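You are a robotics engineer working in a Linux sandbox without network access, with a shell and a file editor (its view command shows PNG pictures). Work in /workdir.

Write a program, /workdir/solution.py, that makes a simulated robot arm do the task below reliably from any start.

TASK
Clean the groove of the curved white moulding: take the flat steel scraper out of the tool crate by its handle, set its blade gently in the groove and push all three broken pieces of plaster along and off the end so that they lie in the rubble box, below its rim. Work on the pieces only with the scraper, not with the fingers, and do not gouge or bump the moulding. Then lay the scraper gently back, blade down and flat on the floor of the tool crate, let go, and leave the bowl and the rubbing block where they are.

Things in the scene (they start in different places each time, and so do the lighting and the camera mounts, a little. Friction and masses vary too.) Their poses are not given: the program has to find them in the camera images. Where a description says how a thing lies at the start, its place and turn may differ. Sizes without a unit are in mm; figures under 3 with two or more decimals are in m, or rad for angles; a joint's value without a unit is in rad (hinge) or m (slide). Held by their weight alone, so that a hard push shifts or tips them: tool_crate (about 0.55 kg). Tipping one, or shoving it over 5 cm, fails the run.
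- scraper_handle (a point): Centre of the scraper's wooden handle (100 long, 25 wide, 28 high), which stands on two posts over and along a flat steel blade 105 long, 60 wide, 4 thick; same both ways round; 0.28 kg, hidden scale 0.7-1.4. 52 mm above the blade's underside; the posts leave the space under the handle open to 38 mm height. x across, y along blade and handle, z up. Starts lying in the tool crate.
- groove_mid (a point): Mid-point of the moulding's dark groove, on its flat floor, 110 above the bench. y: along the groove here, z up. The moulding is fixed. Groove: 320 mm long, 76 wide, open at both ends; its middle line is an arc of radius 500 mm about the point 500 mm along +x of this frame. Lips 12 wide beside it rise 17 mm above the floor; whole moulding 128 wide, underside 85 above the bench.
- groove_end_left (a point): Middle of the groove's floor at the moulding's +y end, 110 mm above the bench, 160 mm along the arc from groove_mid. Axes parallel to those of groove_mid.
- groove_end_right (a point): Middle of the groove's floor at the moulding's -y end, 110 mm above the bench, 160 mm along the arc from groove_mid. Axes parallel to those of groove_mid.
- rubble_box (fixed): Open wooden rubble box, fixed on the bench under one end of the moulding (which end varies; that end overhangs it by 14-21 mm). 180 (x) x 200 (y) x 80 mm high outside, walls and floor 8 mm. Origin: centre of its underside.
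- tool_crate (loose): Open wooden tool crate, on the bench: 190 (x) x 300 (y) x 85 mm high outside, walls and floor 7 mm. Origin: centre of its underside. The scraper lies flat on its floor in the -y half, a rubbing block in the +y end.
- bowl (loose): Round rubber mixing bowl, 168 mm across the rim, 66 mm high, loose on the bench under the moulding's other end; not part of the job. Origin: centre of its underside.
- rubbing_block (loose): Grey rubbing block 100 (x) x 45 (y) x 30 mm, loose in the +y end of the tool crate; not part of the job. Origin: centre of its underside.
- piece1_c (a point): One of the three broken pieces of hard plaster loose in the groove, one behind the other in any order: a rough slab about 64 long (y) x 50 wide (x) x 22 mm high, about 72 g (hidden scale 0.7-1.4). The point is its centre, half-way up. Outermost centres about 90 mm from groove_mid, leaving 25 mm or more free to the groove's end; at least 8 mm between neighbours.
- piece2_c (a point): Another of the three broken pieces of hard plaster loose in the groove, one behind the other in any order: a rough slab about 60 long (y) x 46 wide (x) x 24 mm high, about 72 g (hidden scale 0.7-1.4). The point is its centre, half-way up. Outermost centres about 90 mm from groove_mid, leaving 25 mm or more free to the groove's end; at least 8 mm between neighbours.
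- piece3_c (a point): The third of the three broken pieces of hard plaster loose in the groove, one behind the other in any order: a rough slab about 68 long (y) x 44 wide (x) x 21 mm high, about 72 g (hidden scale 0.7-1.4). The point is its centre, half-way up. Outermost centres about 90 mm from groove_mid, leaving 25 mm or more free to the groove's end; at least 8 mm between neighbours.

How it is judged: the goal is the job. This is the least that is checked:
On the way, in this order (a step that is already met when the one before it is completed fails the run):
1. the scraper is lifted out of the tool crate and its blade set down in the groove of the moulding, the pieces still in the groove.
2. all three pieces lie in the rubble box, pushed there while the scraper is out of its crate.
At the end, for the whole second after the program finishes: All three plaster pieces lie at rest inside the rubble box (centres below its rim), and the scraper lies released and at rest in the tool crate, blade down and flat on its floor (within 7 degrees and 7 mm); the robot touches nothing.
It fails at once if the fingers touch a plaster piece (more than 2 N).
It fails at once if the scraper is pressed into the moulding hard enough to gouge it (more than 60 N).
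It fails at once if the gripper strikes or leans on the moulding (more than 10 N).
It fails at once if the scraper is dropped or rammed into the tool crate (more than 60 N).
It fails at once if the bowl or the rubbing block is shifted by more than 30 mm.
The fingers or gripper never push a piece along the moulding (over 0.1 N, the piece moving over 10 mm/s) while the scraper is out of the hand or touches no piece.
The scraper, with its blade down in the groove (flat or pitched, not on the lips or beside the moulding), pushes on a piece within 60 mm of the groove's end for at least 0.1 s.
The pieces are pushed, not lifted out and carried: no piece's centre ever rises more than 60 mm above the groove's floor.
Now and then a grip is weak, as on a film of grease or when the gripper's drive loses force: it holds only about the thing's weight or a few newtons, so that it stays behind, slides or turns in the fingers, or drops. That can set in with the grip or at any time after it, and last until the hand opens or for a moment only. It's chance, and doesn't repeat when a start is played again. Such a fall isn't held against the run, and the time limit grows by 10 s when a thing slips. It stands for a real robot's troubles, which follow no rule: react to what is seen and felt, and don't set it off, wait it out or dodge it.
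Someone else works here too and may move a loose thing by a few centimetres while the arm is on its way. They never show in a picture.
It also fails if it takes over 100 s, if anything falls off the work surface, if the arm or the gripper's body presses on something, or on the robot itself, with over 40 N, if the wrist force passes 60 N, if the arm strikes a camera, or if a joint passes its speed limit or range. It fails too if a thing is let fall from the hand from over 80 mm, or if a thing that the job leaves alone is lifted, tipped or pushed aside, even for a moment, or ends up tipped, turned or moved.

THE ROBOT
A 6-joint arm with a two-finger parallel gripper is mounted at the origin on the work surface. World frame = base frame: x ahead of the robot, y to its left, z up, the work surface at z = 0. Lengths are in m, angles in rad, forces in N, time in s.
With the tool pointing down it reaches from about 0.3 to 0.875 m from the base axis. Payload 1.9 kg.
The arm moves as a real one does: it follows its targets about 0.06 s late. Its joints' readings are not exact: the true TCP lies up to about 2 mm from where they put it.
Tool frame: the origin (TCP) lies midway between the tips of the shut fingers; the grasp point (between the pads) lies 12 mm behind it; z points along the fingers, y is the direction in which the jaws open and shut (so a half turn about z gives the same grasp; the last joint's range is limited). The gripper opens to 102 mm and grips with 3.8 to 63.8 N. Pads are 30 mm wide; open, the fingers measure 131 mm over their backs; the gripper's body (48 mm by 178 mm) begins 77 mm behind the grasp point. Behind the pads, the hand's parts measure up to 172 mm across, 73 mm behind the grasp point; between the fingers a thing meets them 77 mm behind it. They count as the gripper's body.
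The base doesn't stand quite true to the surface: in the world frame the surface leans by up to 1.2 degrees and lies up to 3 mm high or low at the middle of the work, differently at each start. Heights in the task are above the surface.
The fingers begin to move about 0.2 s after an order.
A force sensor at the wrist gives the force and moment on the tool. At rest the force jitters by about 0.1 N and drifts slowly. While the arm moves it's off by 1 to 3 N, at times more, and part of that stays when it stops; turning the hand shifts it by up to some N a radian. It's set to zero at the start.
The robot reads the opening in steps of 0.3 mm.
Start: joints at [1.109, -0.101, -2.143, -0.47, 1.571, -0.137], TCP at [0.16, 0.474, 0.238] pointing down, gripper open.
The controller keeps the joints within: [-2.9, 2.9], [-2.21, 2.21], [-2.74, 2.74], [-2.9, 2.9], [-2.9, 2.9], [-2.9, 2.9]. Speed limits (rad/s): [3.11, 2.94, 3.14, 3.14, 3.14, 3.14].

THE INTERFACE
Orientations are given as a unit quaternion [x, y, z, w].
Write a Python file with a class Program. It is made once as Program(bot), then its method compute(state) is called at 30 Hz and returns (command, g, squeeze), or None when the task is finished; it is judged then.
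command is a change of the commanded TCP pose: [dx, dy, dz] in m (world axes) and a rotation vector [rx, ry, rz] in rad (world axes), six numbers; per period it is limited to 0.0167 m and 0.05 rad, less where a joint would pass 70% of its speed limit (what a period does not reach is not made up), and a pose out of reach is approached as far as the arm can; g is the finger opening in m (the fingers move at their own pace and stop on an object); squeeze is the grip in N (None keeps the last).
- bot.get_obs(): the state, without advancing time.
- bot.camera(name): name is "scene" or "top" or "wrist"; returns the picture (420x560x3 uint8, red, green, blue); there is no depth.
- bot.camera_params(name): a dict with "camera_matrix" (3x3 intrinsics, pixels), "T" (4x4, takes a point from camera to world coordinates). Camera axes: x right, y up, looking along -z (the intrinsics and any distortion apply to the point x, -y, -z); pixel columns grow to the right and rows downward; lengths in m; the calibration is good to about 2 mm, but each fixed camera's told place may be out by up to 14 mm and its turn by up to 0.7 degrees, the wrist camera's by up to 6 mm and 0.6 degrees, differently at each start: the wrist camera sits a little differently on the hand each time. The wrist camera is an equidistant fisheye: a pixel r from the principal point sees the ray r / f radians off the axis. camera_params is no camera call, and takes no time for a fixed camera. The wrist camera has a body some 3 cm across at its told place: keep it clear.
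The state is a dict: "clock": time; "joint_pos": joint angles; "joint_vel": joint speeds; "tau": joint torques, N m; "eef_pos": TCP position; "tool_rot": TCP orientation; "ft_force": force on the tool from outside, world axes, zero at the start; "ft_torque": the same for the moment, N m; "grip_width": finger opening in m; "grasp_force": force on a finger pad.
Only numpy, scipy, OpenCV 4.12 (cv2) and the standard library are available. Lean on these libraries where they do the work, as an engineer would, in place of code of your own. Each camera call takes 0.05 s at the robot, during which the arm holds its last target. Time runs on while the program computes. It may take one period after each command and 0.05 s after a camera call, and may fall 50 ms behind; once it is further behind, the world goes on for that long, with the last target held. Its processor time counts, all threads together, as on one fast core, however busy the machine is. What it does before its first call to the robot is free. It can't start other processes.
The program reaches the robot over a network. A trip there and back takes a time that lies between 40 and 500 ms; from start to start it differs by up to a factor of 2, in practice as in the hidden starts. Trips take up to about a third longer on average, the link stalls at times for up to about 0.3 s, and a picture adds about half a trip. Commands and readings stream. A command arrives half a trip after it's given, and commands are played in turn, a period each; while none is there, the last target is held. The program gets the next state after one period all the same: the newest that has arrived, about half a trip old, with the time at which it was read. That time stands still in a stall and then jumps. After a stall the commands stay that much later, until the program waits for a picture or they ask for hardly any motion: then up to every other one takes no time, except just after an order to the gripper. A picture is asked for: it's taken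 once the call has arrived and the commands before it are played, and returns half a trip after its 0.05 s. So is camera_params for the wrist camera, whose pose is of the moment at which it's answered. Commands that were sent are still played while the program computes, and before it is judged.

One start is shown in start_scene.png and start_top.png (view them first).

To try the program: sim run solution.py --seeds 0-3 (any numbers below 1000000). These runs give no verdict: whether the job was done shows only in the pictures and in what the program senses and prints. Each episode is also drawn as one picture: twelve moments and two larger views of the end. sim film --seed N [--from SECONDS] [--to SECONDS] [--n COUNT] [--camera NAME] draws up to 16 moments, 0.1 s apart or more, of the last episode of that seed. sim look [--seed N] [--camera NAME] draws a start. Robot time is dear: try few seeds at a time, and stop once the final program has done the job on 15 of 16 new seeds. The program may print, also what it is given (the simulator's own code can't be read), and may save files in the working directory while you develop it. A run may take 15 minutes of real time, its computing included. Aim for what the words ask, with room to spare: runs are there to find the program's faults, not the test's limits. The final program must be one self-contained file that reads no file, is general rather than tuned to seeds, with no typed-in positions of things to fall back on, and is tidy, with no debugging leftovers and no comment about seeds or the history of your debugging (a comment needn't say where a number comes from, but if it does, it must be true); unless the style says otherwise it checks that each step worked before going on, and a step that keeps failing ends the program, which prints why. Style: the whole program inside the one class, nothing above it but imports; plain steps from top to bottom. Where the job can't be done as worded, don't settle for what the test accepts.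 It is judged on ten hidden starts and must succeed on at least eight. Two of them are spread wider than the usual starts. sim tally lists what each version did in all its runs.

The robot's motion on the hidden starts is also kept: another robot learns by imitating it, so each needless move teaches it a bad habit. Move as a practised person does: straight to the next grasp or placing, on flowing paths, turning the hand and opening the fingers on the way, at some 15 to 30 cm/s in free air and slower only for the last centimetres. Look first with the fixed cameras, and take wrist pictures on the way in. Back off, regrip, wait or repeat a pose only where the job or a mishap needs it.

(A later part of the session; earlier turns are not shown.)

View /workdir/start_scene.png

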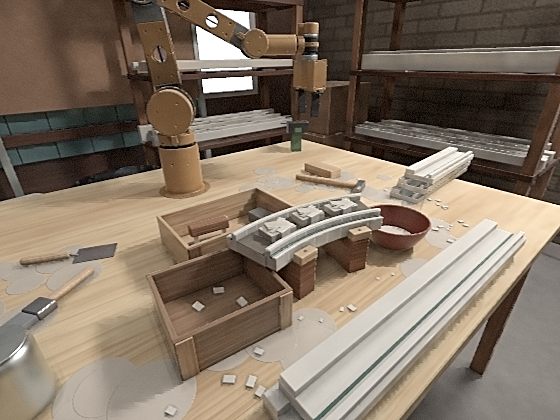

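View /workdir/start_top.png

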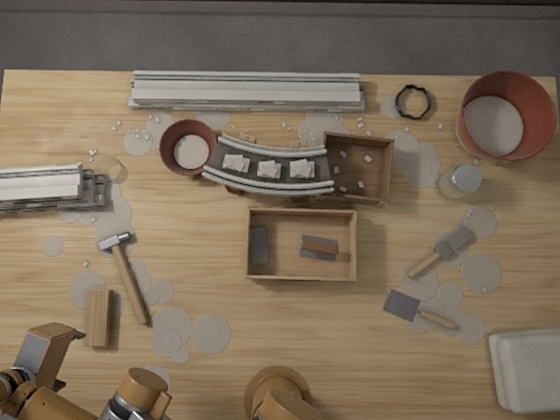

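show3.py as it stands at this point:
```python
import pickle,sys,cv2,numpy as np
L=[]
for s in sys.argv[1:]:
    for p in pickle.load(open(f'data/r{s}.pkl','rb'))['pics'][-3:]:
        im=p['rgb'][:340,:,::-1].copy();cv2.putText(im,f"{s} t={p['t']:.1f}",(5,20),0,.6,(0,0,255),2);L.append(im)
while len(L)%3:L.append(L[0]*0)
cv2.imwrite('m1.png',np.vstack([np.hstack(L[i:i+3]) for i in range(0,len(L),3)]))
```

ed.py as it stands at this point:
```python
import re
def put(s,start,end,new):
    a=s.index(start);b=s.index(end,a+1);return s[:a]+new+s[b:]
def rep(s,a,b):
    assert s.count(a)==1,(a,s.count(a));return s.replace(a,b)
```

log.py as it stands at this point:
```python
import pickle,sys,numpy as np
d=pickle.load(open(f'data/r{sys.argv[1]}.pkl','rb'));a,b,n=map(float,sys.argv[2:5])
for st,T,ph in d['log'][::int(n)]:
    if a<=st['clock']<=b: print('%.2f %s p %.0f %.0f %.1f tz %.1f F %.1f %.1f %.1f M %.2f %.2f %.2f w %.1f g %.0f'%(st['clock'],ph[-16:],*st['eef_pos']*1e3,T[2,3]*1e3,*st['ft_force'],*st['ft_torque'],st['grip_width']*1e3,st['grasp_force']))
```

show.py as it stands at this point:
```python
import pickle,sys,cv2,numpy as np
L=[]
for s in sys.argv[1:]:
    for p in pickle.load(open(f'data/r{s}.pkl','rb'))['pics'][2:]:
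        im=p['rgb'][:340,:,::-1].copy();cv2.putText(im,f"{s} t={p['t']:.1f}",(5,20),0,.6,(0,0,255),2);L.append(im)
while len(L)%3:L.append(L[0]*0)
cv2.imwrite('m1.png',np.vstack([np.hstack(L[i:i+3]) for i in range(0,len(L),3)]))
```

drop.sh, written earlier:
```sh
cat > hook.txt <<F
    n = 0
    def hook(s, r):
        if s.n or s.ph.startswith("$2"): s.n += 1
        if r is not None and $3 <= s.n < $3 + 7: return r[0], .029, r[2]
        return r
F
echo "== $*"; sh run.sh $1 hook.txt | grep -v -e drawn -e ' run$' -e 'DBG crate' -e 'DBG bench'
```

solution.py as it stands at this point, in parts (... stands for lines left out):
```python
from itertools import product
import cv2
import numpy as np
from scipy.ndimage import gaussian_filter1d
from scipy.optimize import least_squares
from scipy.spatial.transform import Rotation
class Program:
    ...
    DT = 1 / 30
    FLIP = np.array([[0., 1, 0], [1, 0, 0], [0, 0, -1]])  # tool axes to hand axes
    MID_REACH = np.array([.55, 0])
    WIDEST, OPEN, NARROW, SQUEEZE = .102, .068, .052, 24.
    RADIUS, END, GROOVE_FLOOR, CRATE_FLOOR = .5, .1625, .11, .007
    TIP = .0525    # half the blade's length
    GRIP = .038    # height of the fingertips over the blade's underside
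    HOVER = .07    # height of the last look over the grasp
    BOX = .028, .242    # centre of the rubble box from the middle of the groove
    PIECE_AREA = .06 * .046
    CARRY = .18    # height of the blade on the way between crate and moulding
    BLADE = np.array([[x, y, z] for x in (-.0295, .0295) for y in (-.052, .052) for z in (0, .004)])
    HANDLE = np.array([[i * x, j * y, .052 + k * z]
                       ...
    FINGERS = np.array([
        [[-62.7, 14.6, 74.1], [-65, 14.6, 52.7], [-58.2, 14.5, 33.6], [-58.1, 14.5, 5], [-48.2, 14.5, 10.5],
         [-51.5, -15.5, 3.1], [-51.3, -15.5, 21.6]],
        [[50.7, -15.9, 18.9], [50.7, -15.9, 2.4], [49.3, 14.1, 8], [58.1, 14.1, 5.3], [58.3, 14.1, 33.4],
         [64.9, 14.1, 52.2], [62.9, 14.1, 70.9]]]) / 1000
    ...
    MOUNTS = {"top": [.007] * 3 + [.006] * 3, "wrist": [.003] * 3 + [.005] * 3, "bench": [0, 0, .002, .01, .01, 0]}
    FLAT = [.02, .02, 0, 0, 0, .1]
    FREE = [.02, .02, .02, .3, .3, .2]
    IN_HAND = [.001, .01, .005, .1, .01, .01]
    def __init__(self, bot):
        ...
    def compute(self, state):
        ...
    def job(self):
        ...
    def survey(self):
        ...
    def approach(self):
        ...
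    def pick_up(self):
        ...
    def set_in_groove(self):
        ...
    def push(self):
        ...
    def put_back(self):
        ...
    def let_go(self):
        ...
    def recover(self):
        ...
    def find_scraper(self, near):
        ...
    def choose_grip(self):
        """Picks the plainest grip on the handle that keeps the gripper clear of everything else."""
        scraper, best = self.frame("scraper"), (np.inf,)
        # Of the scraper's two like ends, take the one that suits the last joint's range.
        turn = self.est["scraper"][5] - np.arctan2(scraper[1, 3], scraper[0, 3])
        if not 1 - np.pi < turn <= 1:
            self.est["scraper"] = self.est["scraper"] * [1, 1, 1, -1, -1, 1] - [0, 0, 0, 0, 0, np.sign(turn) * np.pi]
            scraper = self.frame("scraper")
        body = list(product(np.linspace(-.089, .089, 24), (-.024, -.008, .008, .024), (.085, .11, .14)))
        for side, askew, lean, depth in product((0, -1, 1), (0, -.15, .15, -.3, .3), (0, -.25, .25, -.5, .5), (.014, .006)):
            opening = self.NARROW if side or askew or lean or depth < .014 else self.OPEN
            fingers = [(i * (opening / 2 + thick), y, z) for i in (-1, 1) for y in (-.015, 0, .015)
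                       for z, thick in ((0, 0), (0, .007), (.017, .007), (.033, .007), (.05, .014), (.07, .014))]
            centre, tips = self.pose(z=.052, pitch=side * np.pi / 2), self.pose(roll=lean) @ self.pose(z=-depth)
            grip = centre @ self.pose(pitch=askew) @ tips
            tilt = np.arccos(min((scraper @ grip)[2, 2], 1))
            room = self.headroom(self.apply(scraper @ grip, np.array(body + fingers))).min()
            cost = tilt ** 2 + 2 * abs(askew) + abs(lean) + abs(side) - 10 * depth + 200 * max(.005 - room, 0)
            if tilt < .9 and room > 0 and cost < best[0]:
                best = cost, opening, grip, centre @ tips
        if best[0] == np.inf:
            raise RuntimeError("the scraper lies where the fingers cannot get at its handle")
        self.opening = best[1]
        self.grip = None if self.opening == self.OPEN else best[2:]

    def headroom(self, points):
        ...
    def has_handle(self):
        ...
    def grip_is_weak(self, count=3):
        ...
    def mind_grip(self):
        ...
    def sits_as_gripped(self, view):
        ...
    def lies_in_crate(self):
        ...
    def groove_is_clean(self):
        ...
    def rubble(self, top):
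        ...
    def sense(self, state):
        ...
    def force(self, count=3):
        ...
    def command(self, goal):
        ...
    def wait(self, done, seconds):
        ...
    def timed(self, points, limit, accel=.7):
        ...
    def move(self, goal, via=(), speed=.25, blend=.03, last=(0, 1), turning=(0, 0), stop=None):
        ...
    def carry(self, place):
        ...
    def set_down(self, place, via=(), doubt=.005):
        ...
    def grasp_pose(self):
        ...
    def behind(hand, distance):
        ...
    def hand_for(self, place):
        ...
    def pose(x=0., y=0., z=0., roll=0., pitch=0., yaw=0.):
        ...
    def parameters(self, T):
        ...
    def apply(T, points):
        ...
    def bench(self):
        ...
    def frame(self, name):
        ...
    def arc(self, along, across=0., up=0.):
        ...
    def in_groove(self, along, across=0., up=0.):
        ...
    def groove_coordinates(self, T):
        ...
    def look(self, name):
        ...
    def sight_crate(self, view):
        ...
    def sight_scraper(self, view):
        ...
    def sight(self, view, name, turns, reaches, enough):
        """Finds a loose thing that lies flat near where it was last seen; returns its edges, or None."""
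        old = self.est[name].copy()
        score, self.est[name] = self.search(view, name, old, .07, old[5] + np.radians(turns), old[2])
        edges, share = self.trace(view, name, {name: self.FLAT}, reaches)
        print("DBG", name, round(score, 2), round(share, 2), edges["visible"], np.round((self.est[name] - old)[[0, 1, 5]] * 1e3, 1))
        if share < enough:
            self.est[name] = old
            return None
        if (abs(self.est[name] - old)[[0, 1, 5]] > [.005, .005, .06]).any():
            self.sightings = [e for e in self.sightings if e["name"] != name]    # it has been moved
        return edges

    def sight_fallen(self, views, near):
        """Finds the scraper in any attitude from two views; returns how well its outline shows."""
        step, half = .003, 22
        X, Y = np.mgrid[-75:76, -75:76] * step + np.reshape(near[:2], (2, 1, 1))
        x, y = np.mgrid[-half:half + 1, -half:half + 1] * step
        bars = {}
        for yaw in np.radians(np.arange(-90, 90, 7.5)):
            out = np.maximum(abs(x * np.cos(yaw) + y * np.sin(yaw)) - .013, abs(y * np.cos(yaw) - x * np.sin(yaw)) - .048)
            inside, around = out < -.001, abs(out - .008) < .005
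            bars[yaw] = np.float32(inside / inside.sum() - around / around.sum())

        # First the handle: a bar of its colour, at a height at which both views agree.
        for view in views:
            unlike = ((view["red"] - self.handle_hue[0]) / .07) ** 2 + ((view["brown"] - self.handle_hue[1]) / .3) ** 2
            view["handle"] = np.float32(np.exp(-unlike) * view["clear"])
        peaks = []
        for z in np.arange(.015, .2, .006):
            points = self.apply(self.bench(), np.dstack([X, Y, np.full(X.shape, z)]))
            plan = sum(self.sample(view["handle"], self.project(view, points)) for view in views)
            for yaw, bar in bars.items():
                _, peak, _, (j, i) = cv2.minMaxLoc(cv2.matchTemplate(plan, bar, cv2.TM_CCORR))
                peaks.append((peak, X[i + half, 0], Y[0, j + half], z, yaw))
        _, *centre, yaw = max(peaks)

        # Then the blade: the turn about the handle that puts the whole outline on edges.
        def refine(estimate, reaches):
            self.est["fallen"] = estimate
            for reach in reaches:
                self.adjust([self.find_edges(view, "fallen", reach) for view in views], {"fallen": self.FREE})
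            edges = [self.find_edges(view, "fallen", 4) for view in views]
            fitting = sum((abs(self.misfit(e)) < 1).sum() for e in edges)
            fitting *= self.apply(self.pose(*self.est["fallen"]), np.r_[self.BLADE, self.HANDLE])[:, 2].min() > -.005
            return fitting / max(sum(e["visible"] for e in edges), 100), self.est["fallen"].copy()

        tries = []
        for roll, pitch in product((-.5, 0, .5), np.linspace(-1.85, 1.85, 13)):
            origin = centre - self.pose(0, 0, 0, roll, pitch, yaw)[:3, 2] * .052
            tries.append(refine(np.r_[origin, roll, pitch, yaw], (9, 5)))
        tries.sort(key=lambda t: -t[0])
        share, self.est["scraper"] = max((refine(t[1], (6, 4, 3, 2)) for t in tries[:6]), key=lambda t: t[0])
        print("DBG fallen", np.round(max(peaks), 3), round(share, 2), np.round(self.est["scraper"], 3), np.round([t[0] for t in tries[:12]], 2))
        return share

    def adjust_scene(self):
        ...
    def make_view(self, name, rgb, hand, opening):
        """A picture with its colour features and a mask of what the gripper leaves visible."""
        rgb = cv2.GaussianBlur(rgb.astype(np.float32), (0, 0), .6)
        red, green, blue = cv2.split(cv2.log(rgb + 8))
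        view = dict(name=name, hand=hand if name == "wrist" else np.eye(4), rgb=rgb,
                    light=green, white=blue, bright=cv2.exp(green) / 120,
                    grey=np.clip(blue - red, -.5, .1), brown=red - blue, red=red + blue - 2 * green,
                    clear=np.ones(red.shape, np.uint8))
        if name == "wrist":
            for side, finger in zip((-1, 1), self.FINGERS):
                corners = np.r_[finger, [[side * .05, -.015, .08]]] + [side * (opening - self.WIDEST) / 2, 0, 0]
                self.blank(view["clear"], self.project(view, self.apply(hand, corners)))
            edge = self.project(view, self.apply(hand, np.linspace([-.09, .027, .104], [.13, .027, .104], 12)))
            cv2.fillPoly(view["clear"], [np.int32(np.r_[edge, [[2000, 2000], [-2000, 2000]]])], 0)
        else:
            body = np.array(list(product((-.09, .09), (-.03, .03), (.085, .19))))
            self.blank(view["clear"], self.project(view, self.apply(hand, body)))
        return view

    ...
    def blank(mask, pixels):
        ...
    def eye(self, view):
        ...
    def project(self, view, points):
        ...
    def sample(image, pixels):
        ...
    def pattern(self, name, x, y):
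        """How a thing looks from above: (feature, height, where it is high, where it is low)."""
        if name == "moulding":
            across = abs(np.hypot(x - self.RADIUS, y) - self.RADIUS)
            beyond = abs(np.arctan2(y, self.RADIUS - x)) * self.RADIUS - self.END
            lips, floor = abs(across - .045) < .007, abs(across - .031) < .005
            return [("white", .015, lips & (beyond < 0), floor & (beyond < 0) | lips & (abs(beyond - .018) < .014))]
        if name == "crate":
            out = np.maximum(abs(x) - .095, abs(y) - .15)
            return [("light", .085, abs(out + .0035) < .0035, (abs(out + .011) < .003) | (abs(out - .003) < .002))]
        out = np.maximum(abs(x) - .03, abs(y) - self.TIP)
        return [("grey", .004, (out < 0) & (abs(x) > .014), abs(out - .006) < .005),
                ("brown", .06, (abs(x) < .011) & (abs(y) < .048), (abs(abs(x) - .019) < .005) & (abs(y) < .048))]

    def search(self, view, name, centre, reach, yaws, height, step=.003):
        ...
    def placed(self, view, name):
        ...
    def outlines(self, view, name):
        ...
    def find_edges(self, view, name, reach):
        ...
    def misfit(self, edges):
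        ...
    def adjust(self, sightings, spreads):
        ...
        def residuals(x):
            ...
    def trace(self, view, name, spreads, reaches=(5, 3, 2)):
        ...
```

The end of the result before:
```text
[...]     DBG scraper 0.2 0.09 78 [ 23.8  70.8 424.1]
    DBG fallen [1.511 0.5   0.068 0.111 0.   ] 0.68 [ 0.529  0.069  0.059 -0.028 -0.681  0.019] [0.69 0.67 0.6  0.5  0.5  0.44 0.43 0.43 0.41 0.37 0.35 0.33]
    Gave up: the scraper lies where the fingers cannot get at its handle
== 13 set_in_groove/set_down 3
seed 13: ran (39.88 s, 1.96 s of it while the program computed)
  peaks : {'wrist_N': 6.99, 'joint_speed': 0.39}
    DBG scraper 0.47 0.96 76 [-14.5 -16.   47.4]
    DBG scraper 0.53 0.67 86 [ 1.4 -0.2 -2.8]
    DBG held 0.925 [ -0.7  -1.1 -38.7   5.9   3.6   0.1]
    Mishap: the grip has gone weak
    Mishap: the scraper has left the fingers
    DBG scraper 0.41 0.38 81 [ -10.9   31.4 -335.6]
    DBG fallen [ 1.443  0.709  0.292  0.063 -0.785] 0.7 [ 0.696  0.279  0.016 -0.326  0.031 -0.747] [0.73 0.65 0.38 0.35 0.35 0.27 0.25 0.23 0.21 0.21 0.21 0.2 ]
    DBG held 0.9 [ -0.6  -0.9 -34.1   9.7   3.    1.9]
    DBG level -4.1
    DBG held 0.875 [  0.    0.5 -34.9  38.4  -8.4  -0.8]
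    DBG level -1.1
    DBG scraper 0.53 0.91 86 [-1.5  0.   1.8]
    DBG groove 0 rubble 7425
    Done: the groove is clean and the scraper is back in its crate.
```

```bash
cd /workdir; python3 show3.py 16 12; cat > t9.py <<'E'
import pickle,sys
from solution import *
np.set_printoptions(precision=3,suppress=True,linewidth=170)
d=pickle.load(open(f'data/r{sys.argv[1]}.pkl','rb'));P=Program(None);P.est=d['est'];P.way=d['way'];print(P.est['crate'],P.est['moulding'],P.est['scraper'])
h=P.headroom;R=[]
def hr(p): r=h(p);R.append((r.min(),r.argmin(),p[r.argmin()]));return r
P.headroom=hr
try:P.choose_grip();print(P.grip and P.parameters(P.grip[0]))
except RuntimeError as e:print(e)
for r in R[:50:3]:print(r)
E
python3 t9.py 12
```

View /workdir/m1.png

```text
[ 0.414 -0.073  0.     0.     0.     0.042] [ 0.61  -0.035  0.11   0.     0.    -0.07 ] [ 0.529  0.069  0.059 -0.028 -0.681  0.019]
the scraper lies where the fingers cannot get at its handle
(np.float64(-0.022687024118429086), np.int64(301), array([0.473, 0.084, 0.065]))
(np.float64(-0.0141240545377994), np.int64(301), array([0.476, 0.083, 0.074]))
(np.float64(-0.021681388148888245), np.int64(301), array([0.483, 0.076, 0.066]))
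(np.float64(-0.010556271993823724), np.int64(295), array([0.474, 0.073, 0.078]))
(np.float64(-0.021909321877791474), np.int64(301), array([0.487, 0.08 , 0.066]))
(np.float64(-0.013943171679322353), np.int64(295), array([0.478, 0.071, 0.074]))
(np.float64(-0.018436816056819877), np.int64(295), array([0.483, 0.076, 0.07 ]))
(np.float64(-0.007888534079041415), np.int64(301), array([0.47 , 0.085, 0.08 ]))
(np.float64(-0.01411094252655501), np.int64(295), array([0.474, 0.073, 0.074]))
(np.float64(-0.013331543789111402), np.int64(301), array([0.474, 0.08 , 0.075]))
(np.float64(-0.02120018150582302), np.int64(301), array([0.489, 0.084, 0.067]))
(np.float64(-0.01866376604944779), np.int64(301), array([0.486, 0.083, 0.069]))
(np.float64(-0.024023550722959044), np.int64(301), array([0.494, 0.076, 0.064]))
(np.float64(-0.01603634730623557), np.int64(295), array([0.482, 0.072, 0.072]))
(np.float64(-0.014207947108929475), np.int64(301), array([0.472, 0.081, 0.074]))
(np.float64(-0.003327163343435205), np.int64(295), array([0.468, 0.071, 0.085]))
(np.float64(-0.009466672649961524), np.int64(295), array([0.47 , 0.076, 0.079]))
```

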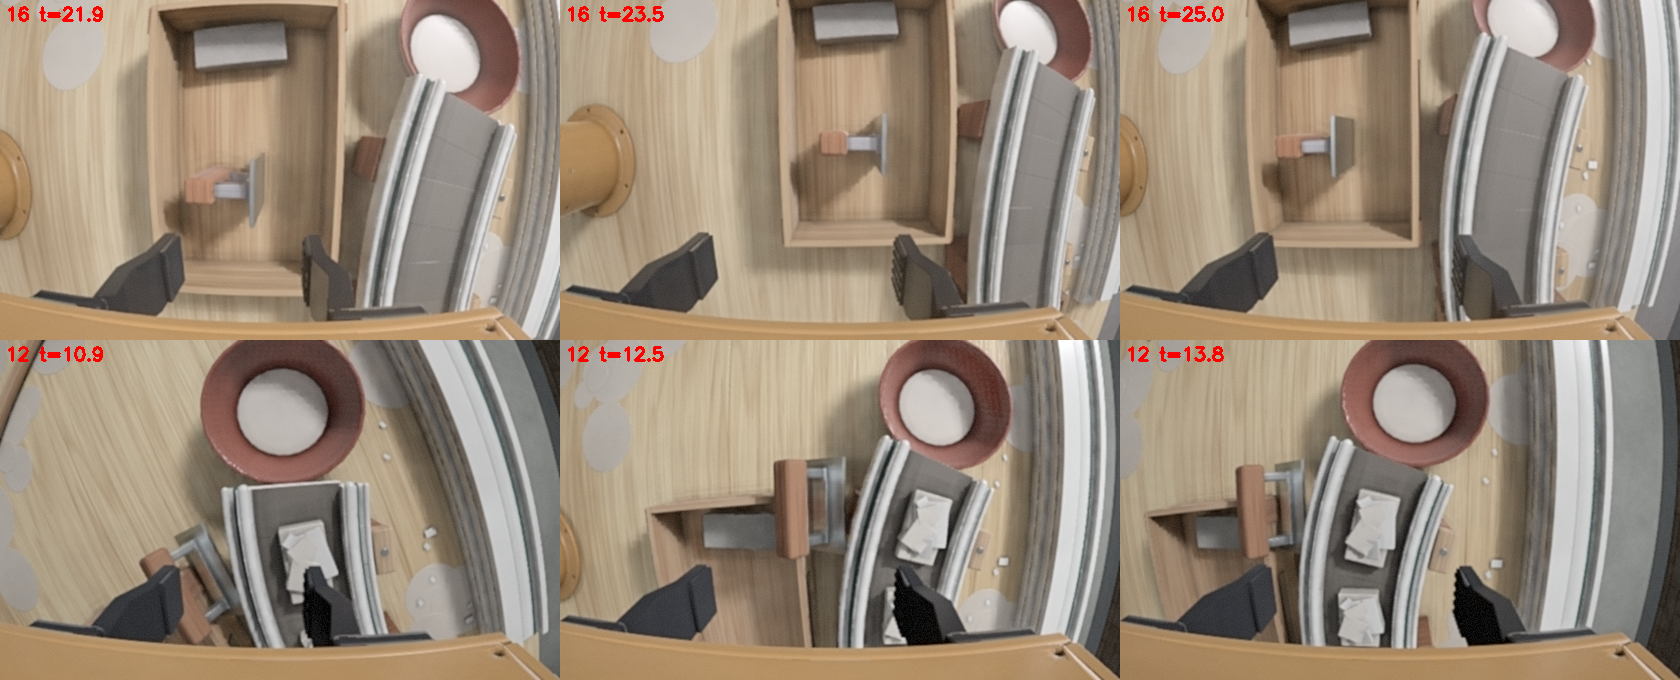

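```bash
cd /workdir; python3 - <<'E'
from ed import *
s=open('solution.py').read()
s=put(s,'        for side, askew, lean, depth in','            fingers = [','''        choices = (0, -1, 1), (0, -.15, .15, -.3, .3), (0, -.25, .25, -.5, .5), (0, -.02, .02, -.035, .035), (.014, .006)
        for side, askew, lean, slide, depth in product(*choices):
            if side and slide:
                continue    # from the side, a finger has to pass between the posts
            opening = self.NARROW if side or askew or lean or slide or depth < .014 else self.OPEN
''')
s=rep(s,'self.pose(z=.052, pitch=side','self.pose(0, slide, .052, pitch=side')
s=rep(s,'abs(side) - 10 * depth','abs(side) + 10 * (abs(slide) - depth)')
s=rep(s,'''        _, *centre, yaw = max(peaks)
''','''        peak, *centre, yaw = max(peaks)
        if peak < 1:
            return 0
''')
s=rep(s,'''        edges, share = self.trace(view, name, {name: self.FLAT}, reaches)
''','''        edges, share = self.trace(view, name, {name: [.02, .02, .003, 0, 0, .1]}, reaches)
        self.est[name][2] = old[2]
''')
open('solution.py','w').write(s)
E
sh drop.sh 10 set_in_groove/carry 28; sh drop.sh 15 put_back/carry 14; sh drop.sh 12 set_in_groove/carry 42; ls -t pics | head -3
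```

```text
== 10 set_in_groove/carry 28
seed 10: ran (67.75 s, 3.86 s of it while the program computed)
  peaks : {'wrist_N': 7.55, 'joint_speed': 0.4}
    DBG scraper 0.65 0.98 85 [ 4.5 -8.5 18.6]
    DBG scraper 0.62 0.98 85 [ 1.7  0.4 -1.2]
    Mishap: the grip has gone weak
    Mishap: the scraper has left the fingers
    DBG scraper 0.19 0.12 84 [ 19.1  -4.5 -38.6]
    DBG fallen [ 1.326  0.428  0.11   0.033 -0.131] 0.65 [ 0.478  0.101  0.03   0.018 -1.766 -0.146] [0.66 0.56 0.45 0.38 0.33 0.24 0.   0.   0.   0.   0.   0.  ]
    Mishap: the scraper has left the fingers
    DBG scraper 0.19 0.37 70 [-24.6   5.9  55.2]
    DBG fallen [ 1.472  0.441  0.104  0.021 -0.131] 0.61 [ 0.492  0.101  0.029 -0.045 -1.833 -0.074] [0.55 0.34 0.33 0.25 0.22 0.2  0.   0.   0.   0.   0.   0.  ]
    DBG level -7.1
    DBG scraper 0.51 0.82 67 [-15.1 -23.6  44.7]
    DBG held 0.875 [ -0.5   0.1 -37.3 -25.5  -3.2   0.5]
    DBG level -3.5
    DBG held 1.0 [ -0.4  -0.6 -38.4 -38.2  -4.2   3.4]
    DBG level 0.9
    DBG scraper 0.61 0.96 85 [-2.2  1.   5. ]
    DBG groove 0 rubble 5616
    Done: the groove is clean and the scraper is back in its crate.
== 15 put_back/carry 14
seed 15: ran (35.56 s, 3.44 s of it while the program computed)
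  peaks : {'wrist_N': 21.25, 'joint_speed': 0.76}
    DBG scraper 0.51 0.95 85 [ -1.8  -8.5 -27.2]
    DBG scraper 0.49 0.88 85 [ 1.8  1.  -4.9]
    DBG held 0.9047619047619048 [ -0.4   1.9 -38.3  12.9   4.8   1.5]
    DBG level -2.8
    Mishap: the grip has gone weak
    Mishap: the scraper has left the fingers
    DBG scraper 0.17 0.39 75 [-16.5 -61.3 153.7]
    DBG fallen [ 1.538  0.69   0.078  0.141 -0.524] 0.61 [ 0.674  0.088  0.079  0.017  0.433 -0.511] [0.59 0.57 0.47 0.43 0.41 0.41 0.38 0.38 0.37 0.37 0.34 0.34]
    Mishap: no firm grip on the handle
    DBG scraper 0.19 0.22 69 [ 55.5 -64.7 380.7]
    DBG fallen [ 1.563  0.683  0.081  0.135 -0.393] 0.7 [ 0.638  0.103  0.125  0.014  1.537 -0.425] [0.63 0.6  0.54 0.43 0.42 0.39 0.36 0.36 0.35 0.35 0.34 0.34]
    Gave up: the scraper lies where the fingers cannot get at its handle
== 12 set_in_groove/carry 42
seed 12: ran (68.02 s, 5.34 s of it while the program computed)
  peaks : {'wrist_N': 47.85, 'joint_speed': 0.7}
    DBG scraper 0.7 0.95 86 [  0.7 -18.4 -33. ]
    DBG scraper 0.58 0.93 86 [2.7 0.2 7.6]
    Mishap: the grip has gone weak
    Mishap: the scraper has left the fingers
    DBG scraper 0.2 0.12 80 [ 26.6  69.  465.2]
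    DBG fallen [1.487 0.5   0.062 0.111 0.   ] 0.62 [ 0.528  0.063  0.058 -0.008 -0.619  0.07 ] [0.64 0.57 0.56 0.47 0.46 0.45 0.42 0.41 0.35 0.3  0.29 0.29]
    Mishap: the scraper has left the fingers
    DBG scraper 0.32 0.31 71 [ 62.   12.2 -58.9]
    DBG fallen [1.554 0.498 0.062 0.105 0.   ] 0.76 [ 0.527  0.063  0.055  0.007 -0.588  0.052] [0.77 0.74 0.45 0.45 0.43 0.42 0.42 0.41 0.4  0.37 0.37 0.36]
    DBG held 0.94 [ -0.5  21.6 -36.1  13.6   5.5  -0.7]
    DBG level -3.6
    DBG scraper 0.55 0.92 80 [0.5 1.  5.1]
    DBG held 0.7948717948717948 [ -1.3  -1.1 -34.7  22.1   0.9   0.5]
    DBG level 0.6
    DBG held 1.0 [ -0.3  -0.6 -33.2  -3.9   2.6   2.1]
    DBG level 64.8
    DBG scraper 0.36 0.23 84 [  4.8  -9.4 -40.7]
    DBG fallen [ 1.254  0.421 -0.18   0.075  0.   ] 0.56 [ 0.425 -0.22   0.043 -0.913 -0.016  0.078] [0.55 0.54 0.33 0.33 0.31 0.29 0.29 0.29 0.27 0.27 0.27 0.27]
    DBG held 0.5909090909090909 [  -1.1  -29.5  -28.2 -484.3   -0.5    5.1]
    DBG level -7.4
    DBG scraper 0.58 0.87 79 [ 2.6 -6.8  1.8]
    DBG groove 0 rubble 4914
    Done: the groove is clean and the scraper is back in its crate.
film_38_12.png
film_37_15.png
film_36_10.png
```

```bash
cd /workdir; python3 log.py 12 44 56 4 | awk '/set_down|let_go/' | head -32; python3 - <<'E'
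import pickle,numpy as np,cv2
np.set_printoptions(precision=3,suppress=True,linewidth=170)
d=pickle.load(open('data/r12.pkl','rb'))
for p in d['pics'][2:]: print(round(p['t'],1),p['name'],p['est']['crate'][[0,1,5]],p['hand'][:3,3])
for i in (10,12,15):
    e=pickle.load(open(f'data/r{i}.pkl','rb'))
    l=max(e['log'],key=lambda l:np.linalg.norm(l[0]['ft_force']));print(i,l[0]['clock'],l[2],l[0]['ft_force'])
    l=max(e['log'],key=lambda l:abs(l[0]['joint_vel']).max());print(i,l[0]['clock'],l[2],l[0]['joint_vel'],l[0]['joint_pos'])
    print([(round(b[0]['clock']),round(np.linalg.norm(b[0]['eef_pos']-a[1][:3,3])*1e3)) for a,b in zip(e['log'],e['log'][1:]) if any(abs(p['t']-b[0]['clock'])<.3 for p in e['pics']) and b[0]['clock']-a[0]['clock']>.3])
E
python3 show.py 12
```

View /workdir/m1.png

```text
47.86 ck/set_down/move p 411 -172 213.3 tz 219.4 F -0.4 -0.2 -3.8 M 0.00 0.06 0.01 w 24.9 g 24
47.99 ck/set_down/move p 411 -172 213.2 tz 215.3 F -0.2 -0.2 -3.4 M -0.00 0.05 0.01 w 24.9 g 24
48.13 ck/set_down/move p 411 -172 213.0 tz 199.9 F -0.2 -0.2 -2.9 M -0.00 0.03 0.01 w 24.9 g 24
48.26 ck/set_down/move p 412 -173 211.3 tz 175.2 F -0.5 -0.1 -1.3 M -0.01 0.05 -0.01 w 24.9 g 24
48.40 ck/set_down/move p 413 -174 196.5 tz 148.7 F 0.4 0.3 -2.4 M 0.02 0.06 0.00 w 24.9 g 24
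48.53 ck/set_down/move p 413 -177 170.6 tz 122.2 F 1.0 0.7 -3.4 M 0.00 0.06 0.01 w 24.9 g 24
48.66 ck/set_down/move p 413 -180 144.4 tz 95.9 F -1.1 -0.5 -5.0 M 0.01 0.06 -0.00 w 24.9 g 24
48.79 ck/set_down/move p 414 -183 118.7 tz 73.8 F 0.7 4.6 9.6 M 0.39 0.33 -0.06 w 24.9 g 24
48.92 back/let_go/wait p 416 -187 93.8 tz 83.8 F -1.3 7.4 7.5 M 0.88 0.11 -0.00 w 24.9 g 24
49.07 back/let_go/wait p 412 -187 66.0 tz 83.8 F -0.2 1.1 -9.9 M 0.07 -0.08 0.03 w 24.9 g 24
49.19 back/let_go/wait p 414 -189 76.6 tz 83.8 F 1.8 0.3 -2.5 M 0.04 -0.01 0.00 w 24.9 g 24
49.33 back/let_go/move p 416 -191 81.6 tz 83.9 F 0.1 -0.2 0.6 M 0.01 0.03 0.00 w 39.1 g 0
49.47 back/let_go/move p 415 -191 79.3 tz 88.0 F -0.2 -0.1 -0.1 M 0.01 0.04 -0.00 w 65.7 g 0
49.59 back/let_go/move p 415 -191 78.6 tz 103.1 F -0.3 0.1 0.2 M 0.00 0.03 -0.00 w 67.8 g 0
49.73 back/let_go/move p 413 -190 80.1 tz 118.5 F -1.2 0.4 -0.5 M 0.01 0.05 0.00 w 68.2 g 0
49.86 back/let_go/move p 413 -189 93.4 tz 121.7 F 0.1 0.9 -1.4 M 0.01 0.04 0.01 w 68.2 g 0
3.8 wrist [ 0.414 -0.052  0.052] [ 0.418 -0.054  0.251]
5.4 wrist [ 0.412 -0.071  0.038] [ 0.418 -0.106  0.119]
10.9 wrist [ 0.414 -0.073  0.042] [0.593 0.093 0.223]
12.5 wrist [ 0.414 -0.073  0.042] [0.524 0.049 0.261]
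13.8 wrist [ 0.414 -0.073  0.042] [0.634 0.05  0.261]
21.9 wrist [ 0.414 -0.073  0.042] [0.503 0.066 0.189]
23.4 wrist [ 0.414 -0.073  0.042] [0.434 0.025 0.26 ]
24.7 wrist [ 0.414 -0.073  0.042] [0.544 0.024 0.261]
31.9 wrist [ 0.414 -0.073  0.042] [ 0.417 -0.122  0.218]
36.1 wrist [ 0.405 -0.143  0.146] [ 0.413 -0.171  0.114]
41.1 wrist [ 0.405 -0.143  0.146] [0.672 0.179 0.179]
47.8 wrist [ 0.405 -0.143  0.146] [ 0.411 -0.173  0.213]
50.3 wrist [ 0.408 -0.161  0.149] [ 0.418 -0.182  0.115]
52.1 wrist [ 0.408 -0.161  0.149] [ 0.349 -0.224  0.254]
53.4 wrist [ 0.408 -0.161  0.149] [ 0.459 -0.223  0.255]
60.5 wrist [ 0.408 -0.161  0.149] [ 0.413 -0.183  0.221]
66.2 wrist [ 0.401 -0.114  0.165] [ 0.41  -0.143  0.116]
66.6 top [ 0.401 -0.114  0.165] [ 0.41  -0.143  0.115]
10 20.9833 put_back/carry/move [-15.225  -1.411   9.455]
10 21.2417 recover/let_go/wait [-0.033 -0.964  0.238  1.249  0.117  0.169] [ 0.088  0.016 -2.517 -1.013  1.582 -1.342]
[(1, 0), (4, 1), (6, 2), (12, 1), (13, 1), (23, 2), (25, 0), (35, 1), (45, 0), (50, 1), (60, 1)]
12 34.7667 put_back/let_go/wait [-13.222  13.023  46.725]
12 30.65 put_back/carry/move [-0.114 -1.529  0.217  2.202  0.002 -0.15 ] [-0.094  0.043 -2.641 -1.623  1.637 -1.706]
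[(1, 0), (4, 1), (6, 2), (11, 1), (13, 1), (22, 1), (23, 1), (32, 7), (36, 8), (41, 6), (48, 7), (50, 8), (52, 6), (61, 6)]
15 27.6667 pick_up/wait [ 13.557  -4.295 -18.138]
15 25.9 recover/let_go/find_scraper/move [ 0.01  -0.944 -2.319 -1.23  -0.003  0.005] [-0.073  1.153 -0.171  0.86   1.835 -1.276]
[(1, 0), (4, 1), (6, 2), (10, 2), (20, 1), (21, 1), (30, 25), (31, 25)]
```

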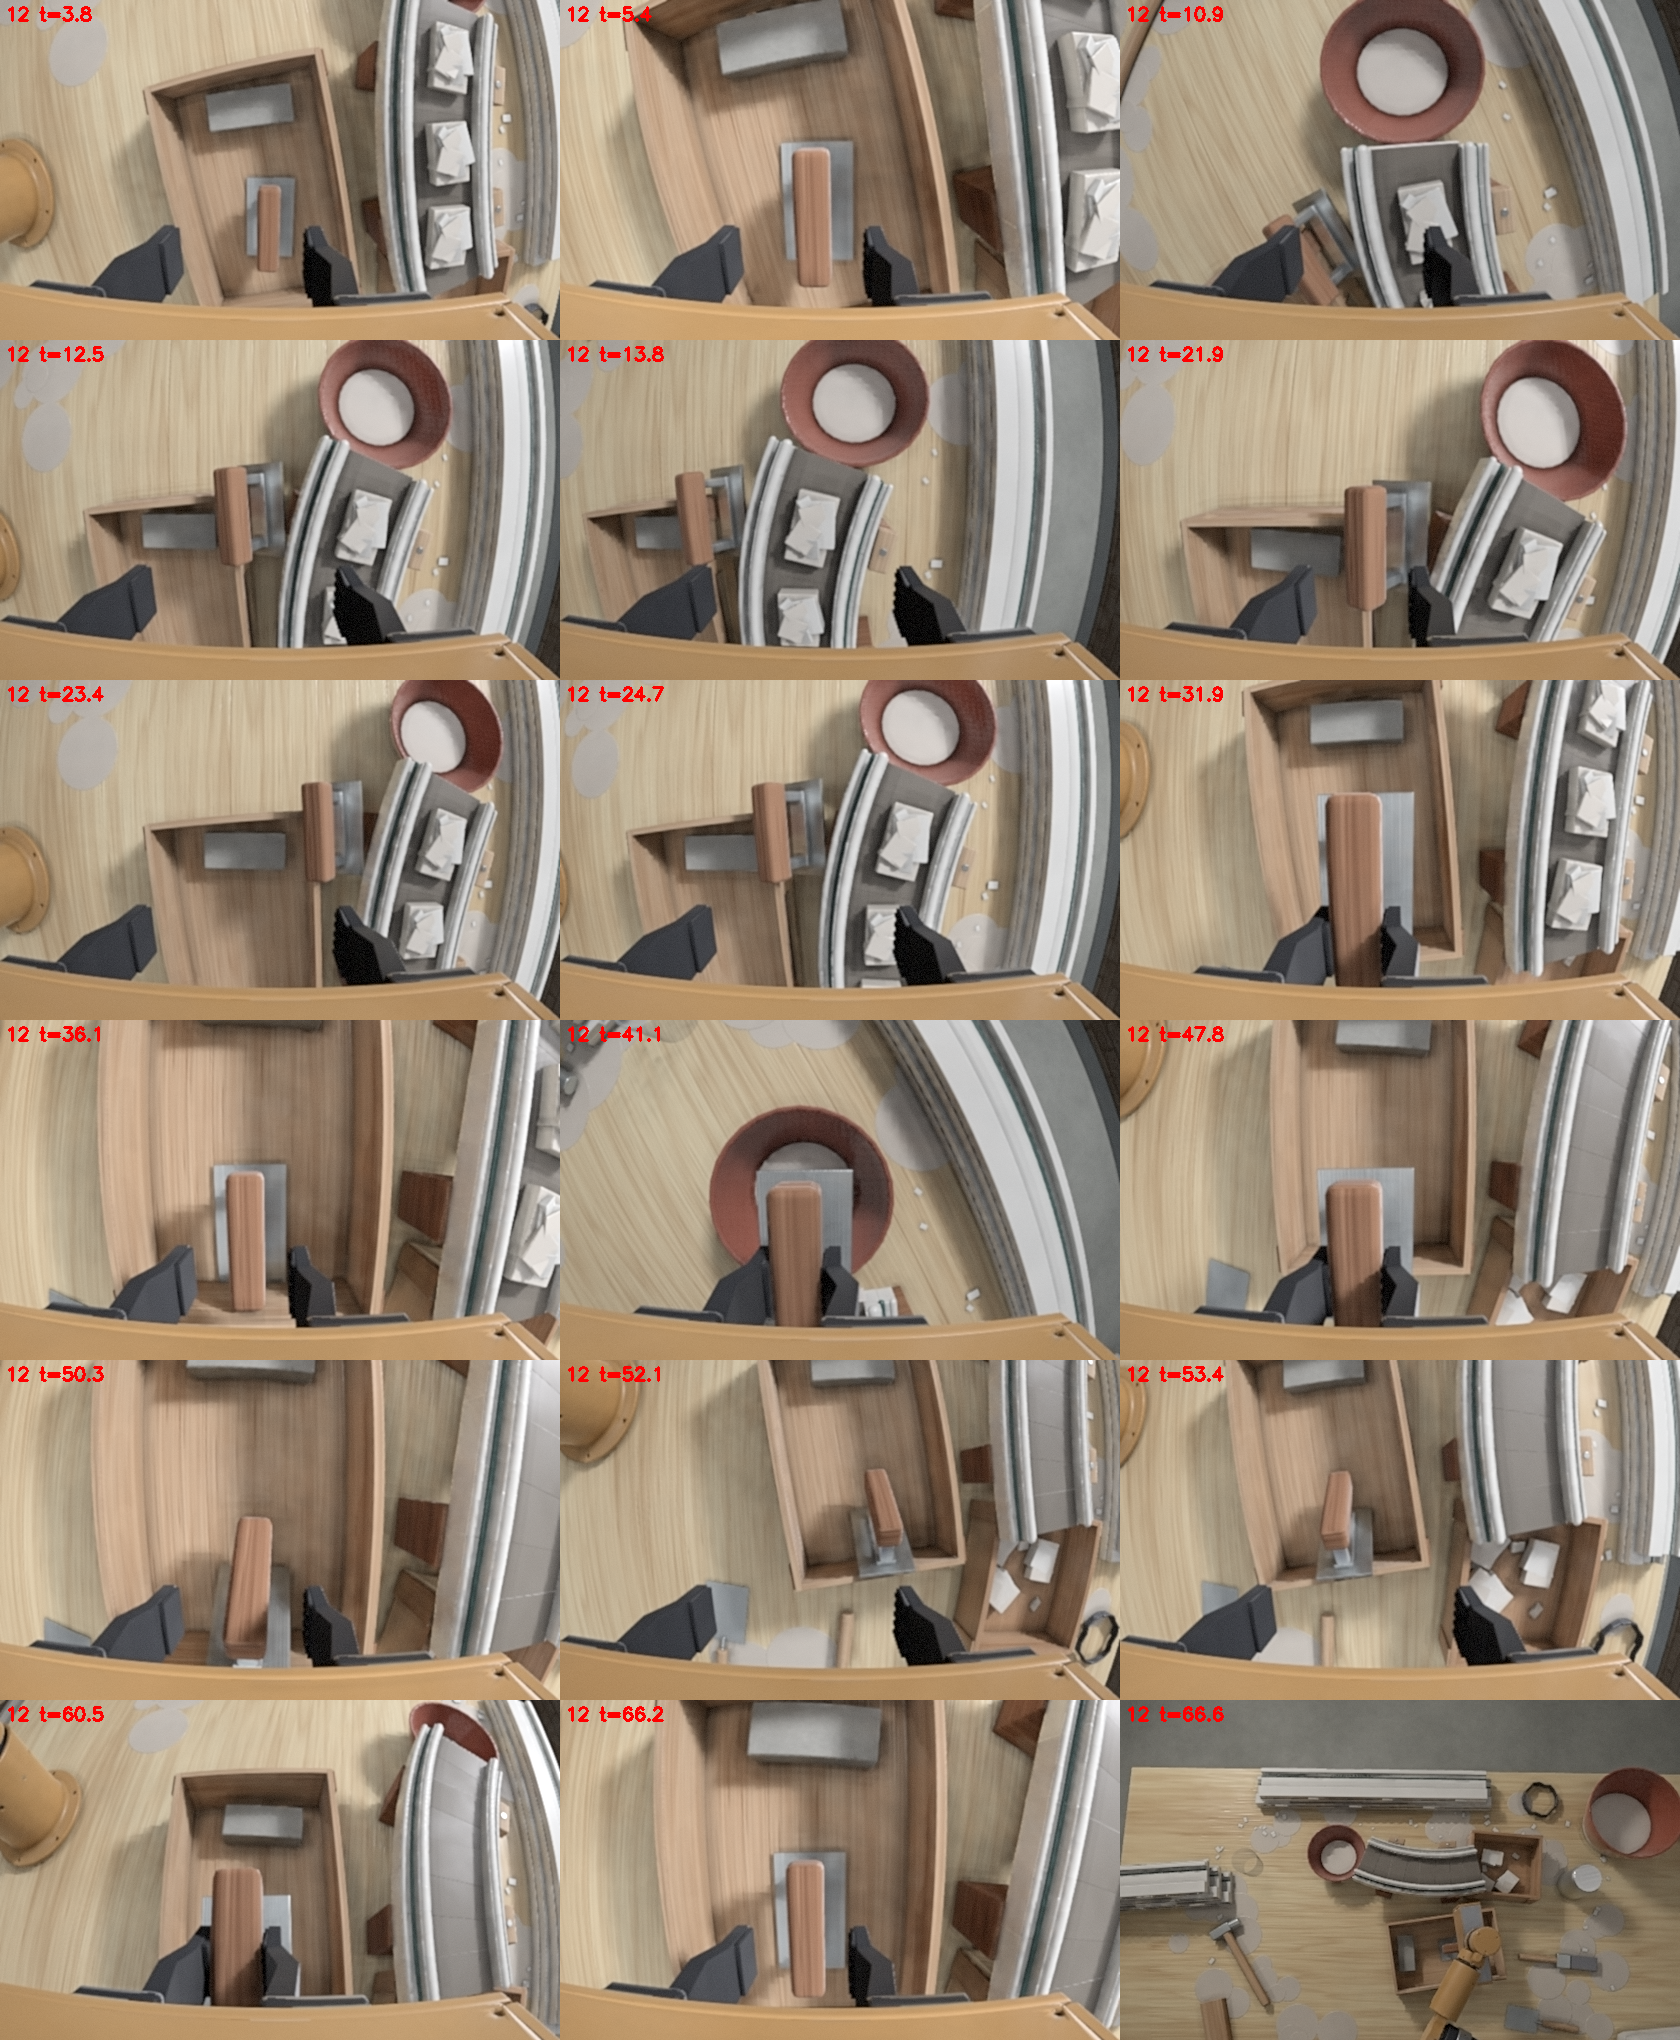

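```bash
cd /workdir; python3 - <<'E'
from ed import *
s=open('solution.py').read()
s=rep(s,'''        view = dict(name''','''        slopes = np.dstack([cv2.Sobel(cv2.log(rgb + 8), -1, dx, 1 - dx, scale=1 / 8) for dx in (0, 1)])
        view = dict(name''')
s=rep(s,'''                    clear=np.ones''','''                    edge=6 * np.minimum(np.linalg.norm(slopes, axis=2), .08), clear=np.ones''')
s=rep(s,'''(abs(out - .003) < .002))]''','''(abs(out - .003) < .002)),
                    ("edge", .085, abs(out + .0035) < .005, abs(abs(out + .0035) - .012) < .004)]''')
open('solution.py','w').write(s)
E
cat > t10.py <<'E'
import pickle,sys
from solution import *
cv2.setNumThreads(1)
np.set_printoptions(precision=0,suppress=True,linewidth=170)
pat=Program.pattern
for i in (2,3,4,5,6,7,8,9,10,11,12,13,14,15,16):
    d=pickle.load(open(f'data/r{i}.pkl','rb'));P=Program(None);P.cameras=d['cameras'];ps=d['pics']
    L=[(ps[1],ps[2]['est']),(ps[2],ps[4]['est'])]+[(p,p['est']) for p in ps if p['name']=='wrist' and p['opening']<.03 and p['hand'][0,3]<.52][:1]
    o=''
    for p,est in L:
        P.est=est;v=P.make_view(p['name'],p['rgb'],p['hand'],p['opening']);c=est['crate']
        for sel in ([0],[1],[0,1]):
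            P.pattern=lambda n,x,y:[pat(P,n,x,y)[k] for k in sel];yw=c[5]+np.radians(np.arange(-8,9,2))
            good=P.search(v,'crate',c,.015,yw,0)[0]
            bad=max(P.search(v,'crate',c[:2]+[a,b],.024,yw,0)[0] for a in(-.048,0,.048) for b in(-.048,0,.048) if a or b)
            o+=' %.2f/%.2f'%(good,bad)
        o+=' |'
    print(i,o)
E
OMP_NUM_THREADS=1 python3 t10.py
```

```text
2  0.29/0.19 0.10/0.10 0.37/0.23 | 0.21/0.14 0.07/0.07 0.28/0.17 | 0.22/0.13 0.06/0.07 0.26/0.17 |
3  0.31/0.20 0.12/0.10 0.42/0.26 | 0.22/0.15 0.13/0.10 0.34/0.22 | 0.23/0.14 0.09/0.08 0.31/0.20 |
4  0.26/0.17 0.11/0.08 0.35/0.22 | 0.21/0.15 0.07/0.06 0.26/0.17 | 0.20/0.13 0.07/0.07 0.23/0.15 |
5  0.30/0.19 0.10/0.11 0.39/0.24 | 0.25/0.15 0.10/0.08 0.33/0.21 | 0.22/0.15 0.10/0.10 0.30/0.24 |
6  0.16/0.10 0.14/0.09 0.30/0.18 | 0.22/0.15 0.11/0.08 0.27/0.18 | 0.24/0.15 0.10/0.08 0.29/0.19 |
7  0.22/0.12 0.13/0.13 0.33/0.20 | 0.22/0.13 0.11/0.08 0.32/0.18 | 0.17/0.12 0.08/0.07 0.23/0.17 |
8  0.26/0.14 0.12/0.09 0.36/0.20 | 0.20/0.15 0.11/0.11 0.32/0.20 | 0.21/0.15 0.09/0.09 0.28/0.18 |
9  0.32/0.21 0.10/0.11 0.39/0.25 | 0.18/0.13 0.10/0.08 0.28/0.19 | 0.21/0.15 0.11/0.09 0.30/0.23 |
10  0.25/0.15 0.14/0.11 0.37/0.23 | 0.25/0.16 0.10/0.08 0.34/0.21 | 0.14/0.11 0.06/0.07 0.19/0.13 |
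11  0.29/0.17 0.11/0.10 0.38/0.20 | 0.24/0.16 0.10/0.08 0.32/0.21 | 0.19/0.18 0.06/0.08 0.25/0.20 |
12  0.28/0.19 0.10/0.07 0.35/0.23 | 0.17/0.12 0.06/0.07 0.24/0.16 | 0.11/0.15 0.05/0.07 0.12/0.19 |
13  0.27/0.18 0.17/0.17 0.42/0.28 | 0.19/0.14 0.08/0.09 0.26/0.17 | 0.26/0.18 0.09/0.08 0.32/0.24 |
14  0.29/0.18 0.11/0.15 0.34/0.22 | 0.18/0.12 0.12/0.10 0.25/0.16 | 0.18/0.12 0.06/0.05 0.22/0.14 |
15  0.27/0.18 0.12/0.13 0.37/0.24 | 0.22/0.15 0.12/0.09 0.34/0.23 |
16  0.33/0.20 0.12/0.09 0.39/0.26 | 0.21/0.14 0.11/0.09 0.32/0.21 |
```

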